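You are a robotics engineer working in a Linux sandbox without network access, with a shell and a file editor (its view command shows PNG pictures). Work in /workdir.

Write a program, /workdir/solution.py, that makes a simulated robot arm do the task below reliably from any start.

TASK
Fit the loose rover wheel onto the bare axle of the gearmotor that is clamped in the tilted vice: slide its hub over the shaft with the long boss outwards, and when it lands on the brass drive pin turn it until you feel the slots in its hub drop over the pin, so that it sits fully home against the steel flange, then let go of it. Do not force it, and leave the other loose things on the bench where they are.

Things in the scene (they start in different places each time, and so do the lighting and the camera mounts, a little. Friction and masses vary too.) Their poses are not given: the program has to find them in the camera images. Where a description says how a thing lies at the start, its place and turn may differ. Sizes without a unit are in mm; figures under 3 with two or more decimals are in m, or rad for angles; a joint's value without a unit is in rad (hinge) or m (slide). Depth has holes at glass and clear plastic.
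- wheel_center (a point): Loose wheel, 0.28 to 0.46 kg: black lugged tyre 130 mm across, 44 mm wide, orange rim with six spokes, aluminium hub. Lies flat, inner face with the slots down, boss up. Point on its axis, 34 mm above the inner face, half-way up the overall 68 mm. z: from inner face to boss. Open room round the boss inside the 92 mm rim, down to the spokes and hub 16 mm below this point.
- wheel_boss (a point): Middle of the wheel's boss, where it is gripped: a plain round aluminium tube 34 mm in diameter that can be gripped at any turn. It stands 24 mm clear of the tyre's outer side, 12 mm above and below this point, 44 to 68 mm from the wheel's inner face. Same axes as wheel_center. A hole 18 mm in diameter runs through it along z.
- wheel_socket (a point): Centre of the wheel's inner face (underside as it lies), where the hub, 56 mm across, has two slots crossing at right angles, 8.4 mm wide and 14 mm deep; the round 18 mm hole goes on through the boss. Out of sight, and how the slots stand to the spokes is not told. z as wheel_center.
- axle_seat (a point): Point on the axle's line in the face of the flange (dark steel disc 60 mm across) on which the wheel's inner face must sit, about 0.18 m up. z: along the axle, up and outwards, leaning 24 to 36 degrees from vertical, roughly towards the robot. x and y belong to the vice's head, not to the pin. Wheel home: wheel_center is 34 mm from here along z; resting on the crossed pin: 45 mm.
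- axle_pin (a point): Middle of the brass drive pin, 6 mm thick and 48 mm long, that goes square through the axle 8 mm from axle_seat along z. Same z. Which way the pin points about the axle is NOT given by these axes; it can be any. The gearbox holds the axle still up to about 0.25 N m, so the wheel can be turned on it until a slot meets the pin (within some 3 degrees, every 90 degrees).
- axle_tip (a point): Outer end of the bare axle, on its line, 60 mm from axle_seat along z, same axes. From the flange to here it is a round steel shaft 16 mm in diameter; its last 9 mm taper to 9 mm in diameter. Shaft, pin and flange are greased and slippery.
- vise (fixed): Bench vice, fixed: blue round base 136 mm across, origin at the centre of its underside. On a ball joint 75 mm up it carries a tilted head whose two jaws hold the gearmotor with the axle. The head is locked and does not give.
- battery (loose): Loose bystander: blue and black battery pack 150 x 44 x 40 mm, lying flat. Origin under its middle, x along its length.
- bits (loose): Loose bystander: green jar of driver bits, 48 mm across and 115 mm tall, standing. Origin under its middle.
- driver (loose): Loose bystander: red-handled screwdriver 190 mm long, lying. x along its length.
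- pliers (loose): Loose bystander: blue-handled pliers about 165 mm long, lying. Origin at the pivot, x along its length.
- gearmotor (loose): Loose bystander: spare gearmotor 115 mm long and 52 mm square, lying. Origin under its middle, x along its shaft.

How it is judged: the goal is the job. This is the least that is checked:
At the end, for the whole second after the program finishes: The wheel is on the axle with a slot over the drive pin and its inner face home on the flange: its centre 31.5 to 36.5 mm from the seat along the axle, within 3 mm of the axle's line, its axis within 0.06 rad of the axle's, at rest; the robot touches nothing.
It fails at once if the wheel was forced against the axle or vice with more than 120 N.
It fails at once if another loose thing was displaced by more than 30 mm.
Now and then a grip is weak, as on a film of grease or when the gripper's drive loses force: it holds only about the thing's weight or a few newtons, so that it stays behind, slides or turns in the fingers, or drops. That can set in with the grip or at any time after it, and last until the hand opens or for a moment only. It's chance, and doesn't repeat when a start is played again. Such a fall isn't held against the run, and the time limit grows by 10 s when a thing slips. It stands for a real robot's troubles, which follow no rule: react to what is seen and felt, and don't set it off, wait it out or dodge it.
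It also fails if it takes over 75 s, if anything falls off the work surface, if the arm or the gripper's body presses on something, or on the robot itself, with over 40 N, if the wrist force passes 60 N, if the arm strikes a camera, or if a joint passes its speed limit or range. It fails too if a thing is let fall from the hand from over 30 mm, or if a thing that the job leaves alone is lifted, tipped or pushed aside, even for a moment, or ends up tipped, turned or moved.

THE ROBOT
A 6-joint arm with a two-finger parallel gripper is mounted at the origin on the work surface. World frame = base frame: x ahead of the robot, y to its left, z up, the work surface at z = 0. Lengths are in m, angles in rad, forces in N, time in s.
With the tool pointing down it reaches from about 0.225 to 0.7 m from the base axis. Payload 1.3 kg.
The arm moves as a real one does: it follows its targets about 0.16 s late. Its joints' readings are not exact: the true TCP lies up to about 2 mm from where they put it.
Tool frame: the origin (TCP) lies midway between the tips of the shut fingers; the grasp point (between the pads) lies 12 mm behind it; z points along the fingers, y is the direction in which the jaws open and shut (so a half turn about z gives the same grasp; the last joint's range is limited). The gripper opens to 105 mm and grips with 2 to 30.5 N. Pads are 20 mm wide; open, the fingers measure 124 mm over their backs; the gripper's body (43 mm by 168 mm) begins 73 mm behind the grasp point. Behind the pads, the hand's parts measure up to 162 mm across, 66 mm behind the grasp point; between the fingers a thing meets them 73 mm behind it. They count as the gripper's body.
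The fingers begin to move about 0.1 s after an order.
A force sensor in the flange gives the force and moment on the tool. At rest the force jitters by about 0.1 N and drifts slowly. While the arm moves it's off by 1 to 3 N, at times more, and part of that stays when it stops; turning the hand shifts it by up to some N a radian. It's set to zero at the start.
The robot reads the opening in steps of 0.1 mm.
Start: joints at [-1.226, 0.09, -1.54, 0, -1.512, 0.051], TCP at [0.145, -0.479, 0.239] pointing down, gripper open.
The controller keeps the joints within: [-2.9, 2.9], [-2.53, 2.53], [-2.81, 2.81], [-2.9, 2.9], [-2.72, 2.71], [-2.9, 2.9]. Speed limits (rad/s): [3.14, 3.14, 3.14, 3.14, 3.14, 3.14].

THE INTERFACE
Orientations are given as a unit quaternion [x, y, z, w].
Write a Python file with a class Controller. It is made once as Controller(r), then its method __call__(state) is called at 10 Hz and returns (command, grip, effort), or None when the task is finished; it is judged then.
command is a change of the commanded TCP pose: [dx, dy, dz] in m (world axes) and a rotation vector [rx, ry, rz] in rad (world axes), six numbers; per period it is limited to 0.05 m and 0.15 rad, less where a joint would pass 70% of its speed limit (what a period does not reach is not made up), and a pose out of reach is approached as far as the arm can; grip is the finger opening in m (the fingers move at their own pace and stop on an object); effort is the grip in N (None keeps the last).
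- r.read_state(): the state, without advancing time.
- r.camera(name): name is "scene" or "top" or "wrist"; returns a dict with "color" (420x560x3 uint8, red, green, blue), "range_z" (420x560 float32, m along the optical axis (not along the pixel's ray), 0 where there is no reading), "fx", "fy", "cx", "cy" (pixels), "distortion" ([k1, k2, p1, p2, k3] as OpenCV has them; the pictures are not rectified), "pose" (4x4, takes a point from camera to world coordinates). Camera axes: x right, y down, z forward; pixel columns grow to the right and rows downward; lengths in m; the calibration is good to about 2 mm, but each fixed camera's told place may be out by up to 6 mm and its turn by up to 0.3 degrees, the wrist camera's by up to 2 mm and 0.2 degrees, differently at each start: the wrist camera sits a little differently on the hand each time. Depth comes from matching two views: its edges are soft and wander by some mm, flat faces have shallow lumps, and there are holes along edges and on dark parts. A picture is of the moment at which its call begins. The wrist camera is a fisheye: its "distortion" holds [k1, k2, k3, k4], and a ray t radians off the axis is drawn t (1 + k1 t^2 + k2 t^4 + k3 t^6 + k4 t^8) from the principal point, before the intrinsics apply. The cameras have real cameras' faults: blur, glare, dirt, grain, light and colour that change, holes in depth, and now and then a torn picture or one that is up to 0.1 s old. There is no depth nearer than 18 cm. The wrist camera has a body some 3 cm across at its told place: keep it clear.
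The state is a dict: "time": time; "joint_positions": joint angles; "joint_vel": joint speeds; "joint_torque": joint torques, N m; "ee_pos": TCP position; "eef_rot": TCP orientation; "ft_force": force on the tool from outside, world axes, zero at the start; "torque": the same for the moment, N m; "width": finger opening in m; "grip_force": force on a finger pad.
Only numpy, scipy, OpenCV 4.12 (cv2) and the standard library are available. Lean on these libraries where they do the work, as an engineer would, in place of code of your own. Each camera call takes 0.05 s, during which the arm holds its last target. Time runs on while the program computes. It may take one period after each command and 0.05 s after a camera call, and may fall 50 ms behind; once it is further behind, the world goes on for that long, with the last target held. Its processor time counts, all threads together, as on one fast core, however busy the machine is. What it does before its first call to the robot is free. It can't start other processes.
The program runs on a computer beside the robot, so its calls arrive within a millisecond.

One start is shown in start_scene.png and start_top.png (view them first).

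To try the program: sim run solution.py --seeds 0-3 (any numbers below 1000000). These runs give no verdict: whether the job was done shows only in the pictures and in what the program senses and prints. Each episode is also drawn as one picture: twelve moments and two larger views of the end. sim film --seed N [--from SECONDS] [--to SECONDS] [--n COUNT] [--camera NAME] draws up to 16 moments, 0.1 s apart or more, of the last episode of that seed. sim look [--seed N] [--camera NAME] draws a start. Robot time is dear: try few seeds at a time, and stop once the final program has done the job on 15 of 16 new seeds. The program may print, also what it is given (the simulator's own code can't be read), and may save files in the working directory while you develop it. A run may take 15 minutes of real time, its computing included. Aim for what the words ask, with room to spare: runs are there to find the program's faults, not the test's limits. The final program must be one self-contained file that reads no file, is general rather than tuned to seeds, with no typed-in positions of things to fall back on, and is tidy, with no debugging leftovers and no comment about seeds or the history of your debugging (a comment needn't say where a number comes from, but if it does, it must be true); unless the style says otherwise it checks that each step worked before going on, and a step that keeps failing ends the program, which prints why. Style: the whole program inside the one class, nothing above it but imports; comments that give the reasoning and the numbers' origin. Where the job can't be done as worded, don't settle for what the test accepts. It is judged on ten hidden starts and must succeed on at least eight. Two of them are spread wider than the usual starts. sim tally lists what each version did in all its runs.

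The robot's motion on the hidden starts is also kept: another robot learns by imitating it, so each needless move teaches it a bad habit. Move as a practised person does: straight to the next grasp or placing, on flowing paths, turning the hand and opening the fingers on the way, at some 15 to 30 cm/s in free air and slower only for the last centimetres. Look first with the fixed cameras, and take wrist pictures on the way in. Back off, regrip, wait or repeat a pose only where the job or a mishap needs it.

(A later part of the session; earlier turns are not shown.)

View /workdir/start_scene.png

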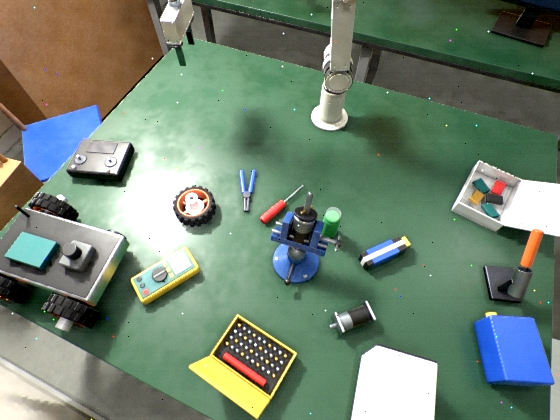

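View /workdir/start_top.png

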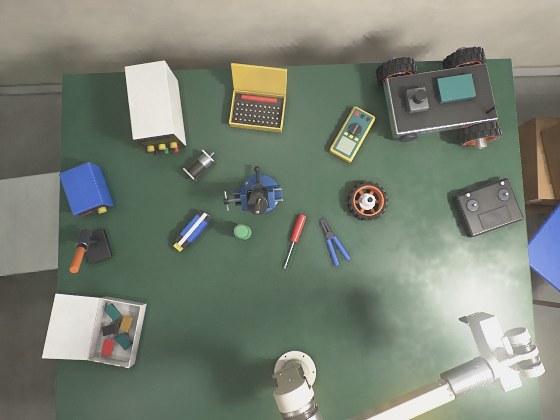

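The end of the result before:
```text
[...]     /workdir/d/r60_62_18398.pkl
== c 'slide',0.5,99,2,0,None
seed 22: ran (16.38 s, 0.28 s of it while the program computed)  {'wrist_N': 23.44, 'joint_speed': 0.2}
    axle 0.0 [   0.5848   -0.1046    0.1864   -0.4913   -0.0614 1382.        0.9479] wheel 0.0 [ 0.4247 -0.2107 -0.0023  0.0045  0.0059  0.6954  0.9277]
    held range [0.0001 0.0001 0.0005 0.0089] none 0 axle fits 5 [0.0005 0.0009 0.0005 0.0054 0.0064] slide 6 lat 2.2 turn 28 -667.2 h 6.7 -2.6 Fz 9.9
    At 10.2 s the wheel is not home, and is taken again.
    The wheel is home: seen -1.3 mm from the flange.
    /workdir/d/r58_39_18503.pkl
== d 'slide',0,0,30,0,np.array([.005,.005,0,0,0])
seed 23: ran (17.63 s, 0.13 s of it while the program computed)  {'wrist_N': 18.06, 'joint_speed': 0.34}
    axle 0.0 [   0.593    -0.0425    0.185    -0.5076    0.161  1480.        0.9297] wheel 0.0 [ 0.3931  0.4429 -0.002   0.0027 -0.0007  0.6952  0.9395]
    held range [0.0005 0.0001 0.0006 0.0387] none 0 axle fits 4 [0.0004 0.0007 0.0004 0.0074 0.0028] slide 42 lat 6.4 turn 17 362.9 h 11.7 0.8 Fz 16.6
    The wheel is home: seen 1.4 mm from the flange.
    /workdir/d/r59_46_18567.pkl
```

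```bash
cd /workdir; grep -E '^    [a-zA-Z]' o_a.txt | cut -c1-130; echo; grep -vE '^    [st] ' o_b.txt | head -70|cut -c1-130; echo;  grep -E '^    ([stw]|At) ' o_c.txt; ls -t pics | head -5
```

```text
    axle 0.0 [   0.5662    0.0345    0.1948   -0.4573    0.0193 1367.        0.7661]
    wheel 0.0 [ 0.3724 -0.2274  0.0156 -0.0086 -0.0485  0.6571  0.9283]
    w 1.7 [   0.3734   -0.2277    0.0013    0.0038   -0.0018 2763.        0.9609]
    w 1.9 [   0.3737   -0.228     0.0013    0.0025   -0.0038 2866.        0.94  ]
    w 2.0 [   0.3744   -0.2277    0.0012    0.0028   -0.0018 3151.        0.948 ]
    w 2.1 [   0.3745   -0.2279    0.0011    0.0029    0.0011 3673.        0.9646]
    w 2.3 [   0.3747   -0.2277    0.001     0.0034   -0.0013 4696.        0.9732]
    h 3.4 [-0.0006  0.0022 -0.0069  0.0057]
    h 3.5 [ 0.0001  0.0024 -0.0014  0.0124]
    At 3.5 s the wheel is slipping.
    h 3.7 [-0.0009  0.0019  0.02    0.0035]
    h 3.9 [-0.0026  0.0004  0.0246  0.0039]
    w 5.2 [   0.3724   -0.2293    0.0009    0.0007   -0.0013 5278.        0.9721]
    At 5.2 s the wheel is not home, and is taken again.
    w 5.3 [   0.3723   -0.2295    0.001     0.0046   -0.0009 5268.        0.9655]
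    h 6.5 [ 0.0003  0.0022 -0.0061  0.0028]
    h 6.7 [ 0.0005  0.0021 -0.0068  0.0053]
    h 6.8 [ 0.0004  0.0022 -0.0066  0.002 ]
    h 7.0 [ 0.0004  0.0022 -0.0065  0.0024]
    h 7.2 [ 0.0004  0.0022 -0.0066  0.0025]
    h 7.3 [ 0.0004  0.0022 -0.0066  0.0029]
    h 7.5 [ 0.0005  0.0021 -0.0068  0.0063]
    h 7.6 [ 0.0004  0.0022 -0.0066  0.0052]
    a 7.6 [ 0.5662  0.0345  0.1948 -0.4573  0.0193  0.      0.    ]
    h 7.8 [ 0.0004  0.0022 -0.0065 -0.0006]
    a 7.8 [  0.5709   0.0326   0.189   -0.4038  -0.0012 463.       0.9633]
    h 7.9 [ 0.0004  0.0022 -0.0063 -0.0034]
    a 7.9 [   0.5661    0.0321    0.1891   -0.4789   -0.0056 3027.        0.9221]
    h 8.1 [ 0.0003  0.0022 -0.0062 -0.006 ]
    a 8.1 [   0.5659    0.0323    0.1891   -0.4844   -0.0053 3383.        0.8936]
    h 8.2 [ 0.0003  0.0022 -0.0062 -0.0084]
    a 8.2 [   0.5663    0.0325    0.1891   -0.4823   -0.0084 3099.        0.9071]
    h 8.3 [ 0.0003  0.0022 -0.0062 -0.0087]
    a 8.3 [   0.5656    0.0331    0.1888   -0.4747   -0.0102 2726.        0.9135]
    h 8.5 [ 0.0003  0.0022 -0.0062 -0.0069]
    h 8.7 [ 0.0003  0.0022 -0.0062 -0.0067]
    h 8.8 [ 0.0003  0.0022 -0.0062 -0.0062]
    h 8.9 [ 0.0003  0.0023 -0.0061 -0.0071]
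    s 9.9 [ 0.   0.  60.5] [ 0.1 -0.6 62.5] [-0.1  0.   0.4] [ 0.02  0.02 -0.02]
    s 10.0 [ 0.  0. 58.] [ 0.2 -0.1 60.9] [-0.1 -0.3  0.1] [ 0.01  0.03 -0.  ]
    s 10.1 [ 0.   0.  55.5] [ 0.5  0.2 58.4] [-0.1  0.2 -0.7] [ 0.    0.02 -0.01]
    s 10.2 [ 0.  0. 53.] [ 0.7  0.3 55.8] [ 0.2 -0.7 -1.5] [-0.02  0.01  0.  ]
    s 10.3 [ 0.   0.  50.5] [ 0.8  0.4 53.3] [-0.1  0.5 -0.7] [0.   0.01 0.  ]
    s 10.4 [ 0.   0.  45.5] [ 0.7  0.4 50.6] [-0.2  0.2  0.7] [-0.    0.03 -0.  ]
    s 10.5 [ 0.   0.  40.5] [ 0.6  0.4 46.8] [-0.   0.6 -0.6] [-0.01  0.01 -0.02]
    s 10.6 [ 0.   0.  35.5] [ 0.8  0.4 41.9] [-0.5 -0.  -0.4] [0.   0.04 0.03]
    s 10.7 [ 0.   0.  30.5] [ 0.9  0.3 36.9] [-0.3 -0.9 -0.2] [0.   0.02 0.01]
    s 10.8 [ 0.   0.  25.5] [ 0.9  0.3 31.9] [ 0.5 -0.2  0.8] [ 0.02  0.03 -0.02]
    s 10.9 [ 0.   0.  20.5] [ 0.8  0.3 26.9] [ 0.4 -0.5 -0.1] [ 0.02  0.   -0.01]
    s 11.0 [ 0.   0.  16.2] [ 0.9  0.3 22. ] [-0.7  0.4 -0.5] [0.01 0.03 0.01]
    s 11.1 [ 0.   0.  14.1] [ 1.   0.3 17.6] [ 1.1  0.9 -0.1] [ 0.02  0.02 -0.01]
    s 11.2 [ 0.   0.  13.1] [ 1.1  0.4 14.6] [-0.4 -0.4  0.4] [ 0.02  0.02 -0.01]
    s 11.3 [ 0.   0.  12.1] [ 0.9  0.3 12.9] [ 0.3 -0.6  0.3] [-0.    0.03 -0.01]
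    s 11.4 [ 0.   0.  11.1] [ 0.7  0.3 11.8] [-0.3  0.5 -0.1] [-0.01  0.01  0.  ]
    s 11.5 [ 0.   0.  10.1] [ 0.7  0.3 10.8] [-0.2 -0.1 -1. ] [-0.    0.02  0.01]
    s 11.6 [0.  0.  9.1] [ 0.5  0.3 10.5] [ 1.9 -1.2  6.2] [-0.1  -0.37  0.01]
    t 11.7 [-47.   10.5] [ 0.1  0.2 10.4] [ 2.2 -0.6  9.8] [-0.1  -0.54  0.02]
    t 11.8 [-97.   10.5] [-0.4  0.2 10.4] [ 2.8 -2.2 10.3] [-0.21 -0.42  0.02]
    t 11.9 [-147.    10.4] [-0.6  0.2 10.4] [ 1.9 -1.4 10.5] [-0.13 -0.33  0.08]
    t 12.0 [-197.    10.4] [-0.5  0.3 10.4] [ 2.8 -0.6 10.3] [-0.08 -0.41  0.08]
    t 12.1 [-247.    10.4] [-0.4  0.4 10.3] [ 3.  -1.3 11.1] [-0.14 -0.48  0.08]
    t 12.2 [-297.    10.4] [-0.2  0.4 10.3] [ 4.7 -1.9 11.5] [-0.17 -0.64  0.08]
    t 12.3 [-347.    10.4] [-0.   0.4 10.3] [ 5.2 -1.8 12.8] [-0.26 -0.85  0.13]
    t 12.4 [-397.    10.4] [ 0.1  0.5 10.3] [ 5.9 -3.4 13.1] [-0.41 -0.87  0.12]
    t 12.5 [-447.    10.4] [ 0.4  0.5 10.3] [ 6.3 -4.3 11.9] [-0.58 -0.86  0.12]
    t 12.6 [-497.    10.4] [ 0.5  0.5 10.3] [ 5.5 -5.  12.6] [-0.66 -0.79  0.13]
    t 12.7 [-547.    10.3] [ 0.7  0.4 10.3] [ 4.9 -5.3 11.5] [-0.71 -0.71  0.13]
    t 12.8 [-597.    10.3] [ 0.9  0.4 10.3] [ 4.3 -6.1 11.9] [-0.79 -0.66  0.15]
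    t 12.9 [-647.    10.3] [ 1.   0.3 10.3] [ 4.9 -6.  12.2] [-0.83 -0.62  0.14]
    t 13.0 [-697.    10.3] [ 1.2  0.3 10.3] [ 4.4 -7.6 12.3] [-0.89 -0.6   0.15]
    t 13.1 [-747.    10.3] [ 1.4  0.2 10.3] [ 4.6 -8.5 12.9] [-0.97 -0.52  0.14]
    t 13.2 [-797.    10.3] [ 1.6  0.1 10.3] [ 3.7 -8.  11.3] [-1.08 -0.51  0.18]
    t 13.3 [-847.    10.3] [ 1.8  0.  10.3] [ 3.1 -9.1 10.8] [-1.14 -0.44  0.16]
    t 13.4 [-897.    10.3] [ 2.  -0.  10.3] [ 3.3 -9.5 10.5] [-1.25 -0.38  0.15]
    t 13.5 [-947.    10.3] [ 2.2 -0.1 10.3] [  2.1 -10.   10.3] [-1.26 -0.37  0.14]
    t 13.6 [-997.    10.3] [ 2.4 -0.2 10.2] [  1.6 -10.1   7.8] [-1.29 -0.23  0.1 ]
    t 13.7 [-1047.     10.3] [ 2.6 -0.4 10.1] [ -0.6 -10.5   4. ] [-1.35 -0.08  0.15]
    t 13.8 [-1020.4    10.3] [ 2.7 -0.5 10. ] [ -0.3 -10.5   2.3] [-1.39  0.02  0.11]
    t 13.9 [-1009.4    10.3] [ 2.7 -0.5 10. ] [ -0.3 -11.    2.9] [-1.4   0.03  0.1 ]
    t 14.0 [-992.8   10.3] [ 2.5 -0.5  9.9] [ 1.1 -9.1  3.6] [-1.08 -0.25  0.08]
    t 14.1 [-969.    10.3] [ 2.  -0.5  9.6] [ 2.7 -8.2  8.6] [-0.85 -0.53 -0.01]
    t 14.2 [-919.    10.3] [ 1.7 -0.5  9.5] [ 3.1 -6.7 12.5] [-0.73 -0.73 -0.17]
    t 14.3 [-869.    10.2] [ 1.6 -0.5  9.6] [ 6.5 -7.9 16.8] [-0.52 -1.07 -0.2 ]
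    t 14.4 [-819.    10.1] [ 1.4 -0.4  9.7] [ 5.8 -6.4 19.8] [-0.41 -1.35 -0.17]
    t 14.5 [-769.   10.] [ 1.3 -0.3  9.9] [ 7.2 -7.  23.5] [-0.41 -1.42 -0.17]
    t 14.6 [-719.     9.8] [ 1.2 -0.3 10. ] [ 7.6 -7.5 22.5] [-0.61 -1.26 -0.12]
    t 14.7 [-669.     9.8] [ 1.1 -0.2 10.1] [ 5.3 -8.  20.3] [-0.69 -0.97 -0.1 ]
    t 14.8 [-619.     9.8] [ 1.2 -0.2 10.2] [ 5.3 -5.6 14.9] [-0.53 -0.63 -0.06]
    t 14.9 [-569.     9.8] [ 1.2  0.  10.3] [ 3.5 -5.3 13. ] [-0.42 -0.36 -0.05]
    t 15.0 [-519.     9.8] [ 1.3  0.2 10.4] [ 1. -4. 10.] [-0.24 -0.19 -0.01]
    t 15.1 [-469.     9.9] [ 1.3  0.4 10.4] [ 2.2 -3.4  9.3] [-0.1  -0.1  -0.03]
    t 15.2 [-419.    10.1] [ 1.2  0.5 10.4] [ 0.7 -2.4  9.1] [-0.03 -0.04  0.  ]
    t 15.3 [-369.    10.2] [ 1.2  0.6 10.4] [ 1.5 -2.2  8.1] [ 0.05 -0.04 -0.03]
    t 15.4 [-319.    10.3] [ 1.1  0.6 10.4] [ 0.1 -1.6  9. ] [ 0.11 -0.06 -0.04]
    t 15.5 [-269.    10.3] [ 1.   0.7 10.4] [ 0.7 -1.8  9.4] [ 0.11 -0.04 -0.01]
    t 15.6 [-219.    10.4] [ 0.9  0.8 10.4] [ 1.8 -1.2  8.9] [ 0.15 -0.04 -0.05]
    t 15.7 [-169.    10.4] [ 0.7  0.9 10.4] [ 0.2 -0.2  8.4] [ 0.18 -0.02 -0.02]
    t 15.8 [-119.    10.4] [ 0.6  0.9 10.4] [ 0.3 -0.3  8. ] [ 0.19 -0.01 -0.02]
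    t 15.9 [-69.   10.4] [ 0.5  1.  10.4] [ 0.3 -0.6  8.8] [ 0.23  0.02 -0.05]
    t 16.0 [-19.   10.4] [ 0.4  1.  10.4] [0.3 0.3 7.6] [ 0.24  0.01 -0.05]
    t 16.1 [31.  10.4] [ 0.3  1.  10.4] [1.  0.2 8.2] [ 0.25  0.03 -0.06]
    t 16.2 [81.  10.4] [ 0.2  0.9 10.4] [ 0.3 -0.2  7. ] [ 0.23  0.04 -0.05]
    t 16.3 [131.   10.4] [ 0.1  0.9 10.4] [0.3 1.  7.8] [ 0.23  0.03 -0.06]
    t 16.4 [181.   10.4] [ 0.   0.9 10.4] [-0.2  2.1  8. ] [ 0.27  0.05 -0.08]
    t 16.5 [231.   10.4] [-0.   0.8 10.4] [-0.1  1.8  7.7] [ 0.28  0.06 -0.07]
    t 16.6 [281.   10.4] [-0.1  0.8 10.4] [-0.3  2.1  7.6] [ 0.33  0.02 -0.07]
    t 16.7 [331.   10.4] [-0.1  0.9 10.3] [0.2 2.3 5.9] [ 0.43 -0.02 -0.06]
    t 16.8 [376.   10.4] [-0.1  0.9 10.3] [-1.1  1.3  4.9] [ 0.25  0.12 -0.04]
    t 16.9 [411.2  10.4] [-0.   0.7 10.1] [-0.9  1.2  1. ] [-0.    0.1  -0.03]
    t 17.0 [411.2  10.4] [-0.2  0.6 10. ] [-2.   0.7 -0.2] [-0.02  0.08 -0.01]
    t 17.1 [411.2  10.4] [-0.3  0.5  9.5] [-1.7  0.4 -0.3] [-0.04  0.07 -0.02]
    t 17.2 [411.2  10.4] [-0.7  0.2  8.3] [-1.5  0.3  0.9] [-0.14  0.18 -0.01]
    t 17.3 [410.4  10.4] [-0.7 -0.   6.6] [-2.   1.   1.1] [-0.11  0.19  0.01]
    t 17.4 [411.5  10.4] [-0.4 -0.2  4.6] [-1.4  0.7 -0. ] [-0.15  0.2   0.01]
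    t 17.5 [413.   10.4] [-0.2 -0.4  2.7] [-1.5  0.8  0.4] [-0.12  0.26  0.02]
    t 17.6 [415.6  10.4] [-0.3 -0.5  1.4] [-2.9  1.1  0.4] [0.06 0.3  0.01]
    t 17.7 [416.5  10.4] [-0.3 -0.5  0.3] [-2.6  1.1  0.2] [ 0.05  0.32 -0.  ]
    t 17.8 [416.2  10.4] [-0.2 -0.3 -0.4] [0.  1.7 6.4] [ 0.08 -0.08 -0.01]
    t 17.9 [415.5  10.4] [-0.2 -0.3 -0.4] [ 2.2  1.7 10.9] [ 0.01 -0.47 -0.01]
    w 19.1 [   0.5666    0.0337    0.1889   -0.4831   -0.0064 5339.        0.9699]
    The wheel is home: seen -0.5 mm from the flange.

seed 21: ran (25.38 s, 0.23 s of it while the program computed)
  peaks (forces smoothed over 0.04 s; joint_speed as a share of its limit): {'wrist_N': 13.03, 'joint_speed': 0.37}
  printed:
    axle 0.0 [   0.6105    0.1246    0.1928   -0.5229    0.1623 1604.        0.9234]
    wheel 0.0 [ 0.5598  0.4053  0.0084 -0.003   0.009   0.7849  0.9375]
    w 3.9 [   0.5534    0.4036   -0.0002    0.0018    0.0009 2655.        0.9413]
    w 4.0 [   0.5535    0.4034   -0.0001    0.0012    0.0009 2963.        0.9622]
    w 4.2 [   0.5533    0.4032   -0.0001    0.0023   -0.0011 3384.        0.9586]
    w 4.3 [   0.5537    0.4035   -0.0001    0.0026   -0.0005 4017.        0.9642]
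    h 5.5 [ 0.0001  0.0022 -0.0076  0.0036]
    h 5.7 [ 0.0003  0.0021 -0.0081  0.0068]
    h 5.8 [ 0.0004  0.0021 -0.0079  0.0008]
    h 6.0 [ 0.0003  0.0021 -0.0079  0.0003]
    h 6.1 [ 0.0002  0.0021 -0.0078 -0.0001]
    h 6.3 [ 0.0001  0.0022 -0.0076 -0.0008]
    h 6.4 [ 0.0001  0.0021 -0.0076  0.0013]
    a 6.4 [ 0.6105  0.1246  0.1928 -0.5229  0.1623  0.      0.    ]
    h 6.6 [ 0.0001  0.0021 -0.0075 -0.0028]
    a 6.6 [   0.6074    0.1217    0.1847   -0.5146    0.1431 1147.        0.9582]
    h 6.7 [ 0.      0.0022 -0.0074 -0.0046]
    a 6.7 [   0.6074    0.1225    0.1859   -0.4906    0.1665 3499.        0.9243]
    h 6.9 [-0.0017  0.0026 -0.0003 -0.0701]
    a 6.9 [   0.6072    0.1222    0.1856   -0.4924    0.166  4016.        0.909 ]
    h 7.0 [-0.0177  0.0059  0.0326 -0.3791]
    At 7.0 s the wheel is lost.
    w 7.6 [ 0.5535  0.4034 -0.0001  0.      0.      0.      0.    ]
    wheel 7.6 [ 0.4546  0.2989  0.0083  0.0011 -0.0125  0.7921  0.9408]
    w 7.9 [0.4546 0.2989 0.     0.     0.     0.     0.    ]
    wheel 7.9 [0.4545 0.2987 0.0085 0.0204 0.0063 0.7449 0.9326]
    At 7.9 s the wheel is not home, and is taken again.
    w 9.0 [   0.4497    0.2965   -0.001     0.0016    0.0048 2023.        0.9526]
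    w 9.1 [   0.4501    0.2963   -0.001     0.0021    0.0047 2311.        0.9559]
    w 9.3 [   0.4503    0.2962   -0.0007    0.0006    0.0015 2689.        0.9643]
    w 9.4 [   0.4507    0.2961   -0.0007    0.001    -0.0015 3051.        0.9751]
    w 9.6 [   0.451     0.2957   -0.0005   -0.001     0.0016 3734.        0.9705]
    w 9.7 [   0.4514    0.296    -0.0004    0.0026    0.0022 4286.        0.9748]
    w 9.9 [   0.4516    0.2959   -0.0004    0.0023    0.0018 4984.        0.9551]
    h 11.0 [ 0.      0.0023 -0.0077  0.0081]
    h 11.1 [-0.0059  0.0022 -0.004   0.0118]
    h 11.3 [-0.0315  0.0043  0.0149  0.0228]
    At 11.3 s the wheel is lost.
    w 12.3 [   0.4446    0.2936   -0.0001   -0.0008    0.0042 3789.        0.9499]
    At 12.3 s the wheel is not home, and is taken again.
    w 13.4 [   0.4428    0.2936   -0.0003    0.0003    0.0043 2589.        0.946 ]
    w 13.5 [   0.4424    0.2936   -0.0003    0.0014    0.0028 2852.        0.9439]
    w 13.7 [   0.4422    0.2941   -0.0002    0.0017    0.0041 3207.        0.9611]
    w 13.8 [   0.442     0.2944   -0.0004    0.0021   -0.0002 3730.        0.9665]
    w 14.0 [   0.4419    0.2947   -0.0003    0.0031    0.0019 4574.        0.9659]
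    h 15.1 [-0.0017  0.0021 -0.0104  0.0051]
    h 15.2 [-0.0019  0.002  -0.0101  0.0086]
    h 15.4 [-0.0035  0.002  -0.0067  0.0034]
    h 15.5 [-0.0035  0.002  -0.0067  0.005 ]
    h 15.7 [-0.0035  0.002  -0.0067  0.005 ]
    a 15.7 [ 0.6074  0.1225  0.1859 -0.4924  0.166   0.      0.    ]
    h 15.8 [-0.0034  0.002  -0.0067  0.0052]
    a 15.8 [ 0.6074  0.1225  0.1859 -0.4924  0.166   0.      0.    ]
    h 16.0 [-0.0035  0.0019 -0.0066  0.0038]
    a 16.0 [ 0.6074  0.1225  0.1859 -0.4924  0.166   0.      0.    ]
    h 16.1 [-0.0036  0.002  -0.0064  0.0019]
    a 16.1 [   0.6067    0.1217    0.185    -0.4973    0.1729 3185.        0.9373]
    h 16.3 [-0.0037  0.002  -0.0062  0.0004]
    a 16.3 [   0.6077    0.1216    0.1854   -0.4881    0.173  3762.        0.8991]
    h 16.4 [-0.0037  0.002  -0.0061 -0.0013]
    a 16.4 [   0.6074    0.1214    0.1852   -0.4901    0.1714 3533.        0.8967]
    h 16.6 [-0.0037  0.002  -0.0061 -0.0014]
    a 16.6 [   0.6074    0.1219    0.1852   -0.4918    0.1733 3285.        0.8965]
    h 16.7 [-0.0037  0.002  -0.0061 -0.0011]
    a 16.7 [   0.6077    0.1217    0.1851   -0.4919    0.1714 2855.        0.8754]
    h 16.9 [-0.0037  0.002  -0.0061 -0.0003]
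    h 17.0 [-0.0037  0.002  -0.0061 -0.0004]

    w 1.8 [   0.425    -0.2119    0.0011   -0.0038   -0.0013 2836.        0.9408]
    w 1.9 [   0.4246   -0.2122    0.0009    0.0018    0.0018 2863.        0.9525]
    w 2.1 [   0.4252   -0.2118    0.0007    0.0016    0.0007 3230.        0.9536]
    w 2.2 [   0.4253   -0.212     0.0006    0.0012    0.0034 3898.        0.9603]
    w 2.4 [   0.4253   -0.2118    0.0004    0.001     0.0008 5015.        0.9665]
    s 6.8 [ 0.   0.  60.5] [-0.3  0.  63.1] [ 0.4 -0.7  0.1] [-0.01 -0.03  0.01]
    s 6.9 [ 0.  0. 58.] [ 0.2  0.1 61.5] [0.1 0.2 0.4] [ 0.01 -0.03 -0.02]
    s 7.0 [ 0.   0.  55.5] [ 1.   0.1 58.7] [-0.3  0.   0.3] [ 0.07 -0.07  0.  ]
    s 7.1 [ 0.  0. 53.] [ 1.7  0.  55.6] [ 1.4  0.2 -0.6] [ 0.13 -0.14  0.03]
    s 7.2 [ 0.   0.  50.5] [ 2.2 -0.1 52.6] [ 0.9  0.2 -0.2] [ 0.11 -0.2   0.02]
    s 7.3 [ 0.   0.  45.5] [ 2.1 -0.4 49.5] [ 0.8 -2.  -1.7] [-0.06  0.08  0.01]
    w 8.3 [-0.2467 -0.1638  0.2361 -6.7027 -0.5504  0.      0.    ]
    w 8.3 [   0.5317   -0.1206    0.2375   -0.2145    0.02   4596.        0.423 ]
    w 8.4 [ 0.0217 -0.4332  0.2401 -5.2034 -2.9429  0.      0.    ]
    w 8.4 [   0.5321   -0.1246    0.2404   -0.1732    0.0698 4562.        0.4442]
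    w 8.6 [ -1.1813  -0.3027   0.2258 -14.6132  -1.5971   0.       0.    ]
    w 8.6 [   0.5319   -0.1209    0.2371   -0.2158    0.0048 4642.        0.4341]
    w 8.6 [ 0.4253 -0.2118  0.0006  0.      0.      0.      0.    ]
    w 8.9 [   0.5596   -0.0946    0.2478  -20.5483  -13.7705 1951.        0.5745]
    w 8.9 [   0.5558   -0.1209    0.2598   -0.9522    0.231  2400.        0.42  ]
    w 8.9 [ 0.4253 -0.2118  0.0006  0.      0.      0.      0.    ]
    w 9.3 [   0.5598   -0.0957    0.2461  -72.716   -49.5796 2007.        0.5336]
    w 9.3 [   0.5764   -0.1071    0.243    -0.8992   -0.2094 3190.        0.4311]
    w 9.3 [ 0.4253 -0.2118  0.0006  0.      0.      0.      0.    ]
    w 9.6 [ 0.2152 -0.1546  0.2346 -3.3556 -0.5756  0.      0.    ]
    w 9.6 [   0.559    -0.1193    0.2549   -0.9265    0.1739 2899.        0.4014]
    w 9.6 [ 0.4253 -0.2118  0.0006  0.      0.      0.      0.    ]
    w 9.9 [   0.5596   -0.0953    0.2472 -280.3037 -188.1078 2105.        0.5399]
    w 9.9 [   0.5318   -0.1187    0.2363   -0.2465    0.019  4805.        0.4134]
    w 9.9 [ 0.4253 -0.2118  0.0006  0.      0.      0.      0.    ]
    w 10.2 [ 0.2549 -0.367   0.2386 -3.1452 -2.4232  0.      0.    ]
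    w 10.2 [   0.5695   -0.1105    0.2256   -0.8984   -0.2144 4694.        0.9476]
    At 10.2 s the wheel is not home, and is taken again.
    t 11.3 [0.  6.7] [-0.6 -0.3  6.7] [-2.4  1.6  1.2] [ 0.12  0.45 -0.02]
    t 11.4 [-1.5  6.7] [-0.7 -0.3  6.7] [-1.9  1.   1. ] [ 0.09  0.36 -0.01]
    t 11.5 [-1.5  6.7] [-1.1 -0.3  6.5] [-1.2  1.2  2. ] [ 0.02  0.28 -0.  ]
    t 11.6 [-9.8  6.5] [-1.6 -0.3  6.1] [-1.2  1.   6. ] [-0.09  0.26 -0.02]
    t 11.7 [-55.7   6.1] [-2.1 -0.2  5.8] [-0.5  0.5  7.8] [-0.08  0.18  0.04]
    t 11.8 [-105.7    6.1] [-2.4  0.1  5.7] [-2.   1.5  8.6] [0.07 0.23 0.04]
    t 11.9 [-155.7    6. ] [-2.5  0.3  5.6] [-0.5  0.3  9. ] [0.12 0.23 0.1 ]
    t 12.0 [-205.7    5.8] [-2.4  0.4  5.6] [-1.2  0.9  9.6] [0.12 0.21 0.07]
    t 12.1 [-255.7    5.8] [-2.3  0.4  5.6] [-1.   0.6  8.8] [0.12 0.17 0.06]
    t 12.2 [-305.7    5.7] [-2.2  0.5  5.6] [0.3 0.9 9.1] [0.16 0.13 0.07]
    t 12.3 [-355.7    5.7] [-2.1  0.5  5.6] [0.3 2.1 9. ] [0.2  0.06 0.08]
    t 12.4 [-405.7    5.6] [-2.   0.5  5.6] [0.4 2.  9.3] [0.28 0.   0.04]
    t 12.5 [-455.7    5.6] [-1.9  0.5  5.6] [1.3 2.2 9.8] [ 0.33 -0.04  0.09]
    t 12.6 [-505.7    5.6] [-1.8  0.5  5.6] [0.4 1.8 9.8] [ 0.37 -0.11  0.09]
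    t 12.7 [-555.7    5.6] [-1.7  0.5  5.6] [1.  2.1 9.6] [ 0.41 -0.2   0.09]
    t 12.8 [-605.7    5.6] [-1.6  0.4  5.5] [2.  3.  9.9] [ 0.47 -0.26  0.11]
    t 12.9 [-655.7    5.6] [-1.4  0.4  5.5] [2.3 2.6 9.5] [ 0.48 -0.31  0.11]
    t 13.0 [-705.7    5.6] [-0.6 -0.6  4.4] [ 2.7  1.6 -3.8] [-0.47  0.17 -0.04]
    t 13.1 [-710.     5.6] [ 2.4 -1.4  1.7] [ 1.9  1.8 -2.9] [0.04 0.03 0.03]
    t 13.2 [-706.     5.6] [ 2.3 -1.4  1.2] [ 1.7  1.5 -1.8] [0.05 0.01 0.02]
    t 13.3 [-703.4    5.6] [ 2.1 -1.2  0.6] [ 1.7  0.8 -2.2] [ 0.08 -0.08  0.06]
    t 13.4 [-696.7    5.6] [ 1.9 -1.1 -0.1] [ 2.1  1.6 -2.6] [ 0.05 -0.17  0.06]
    t 13.5 [-689.3    5.6] [ 1.7 -0.8 -0.8] [ 2.1  1.3 -2.6] [ 0.03 -0.2   0.04]
    t 13.6 [-684.     5.6] [ 1.5 -0.7 -1.6] [ 2.4  1.  -2. ] [-0.03 -0.2   0.06]
    t 13.7 [-676.6    5.6] [ 1.2 -0.6 -2.3] [3.  0.7 0.1] [ 0.07 -0.39  0.03]
    t 13.8 [-673.     5.6] [ 0.7 -0.3 -2.4] [ 4.6 -0.3  4.4] [-0.05 -0.56  0.04]
    t 13.9 [-668.2    5.6] [ 0.3 -0.2 -2.5] [ 5.5 -0.1  8.5] [-0.08 -0.8   0.01]
    t 14.0 [-667.2    5.6] [ 0.1 -0.1 -2.6] [ 6.5 -0.1  9.6] [-0.14 -0.89  0.01]
    w 15.0 [   0.5874   -0.1071    0.1863   -0.4903   -0.0603 5181.        0.9663]
film_31_23.png
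film_30_22.png
film_29_21.png
film_28_20.png
part_0_9.png
```

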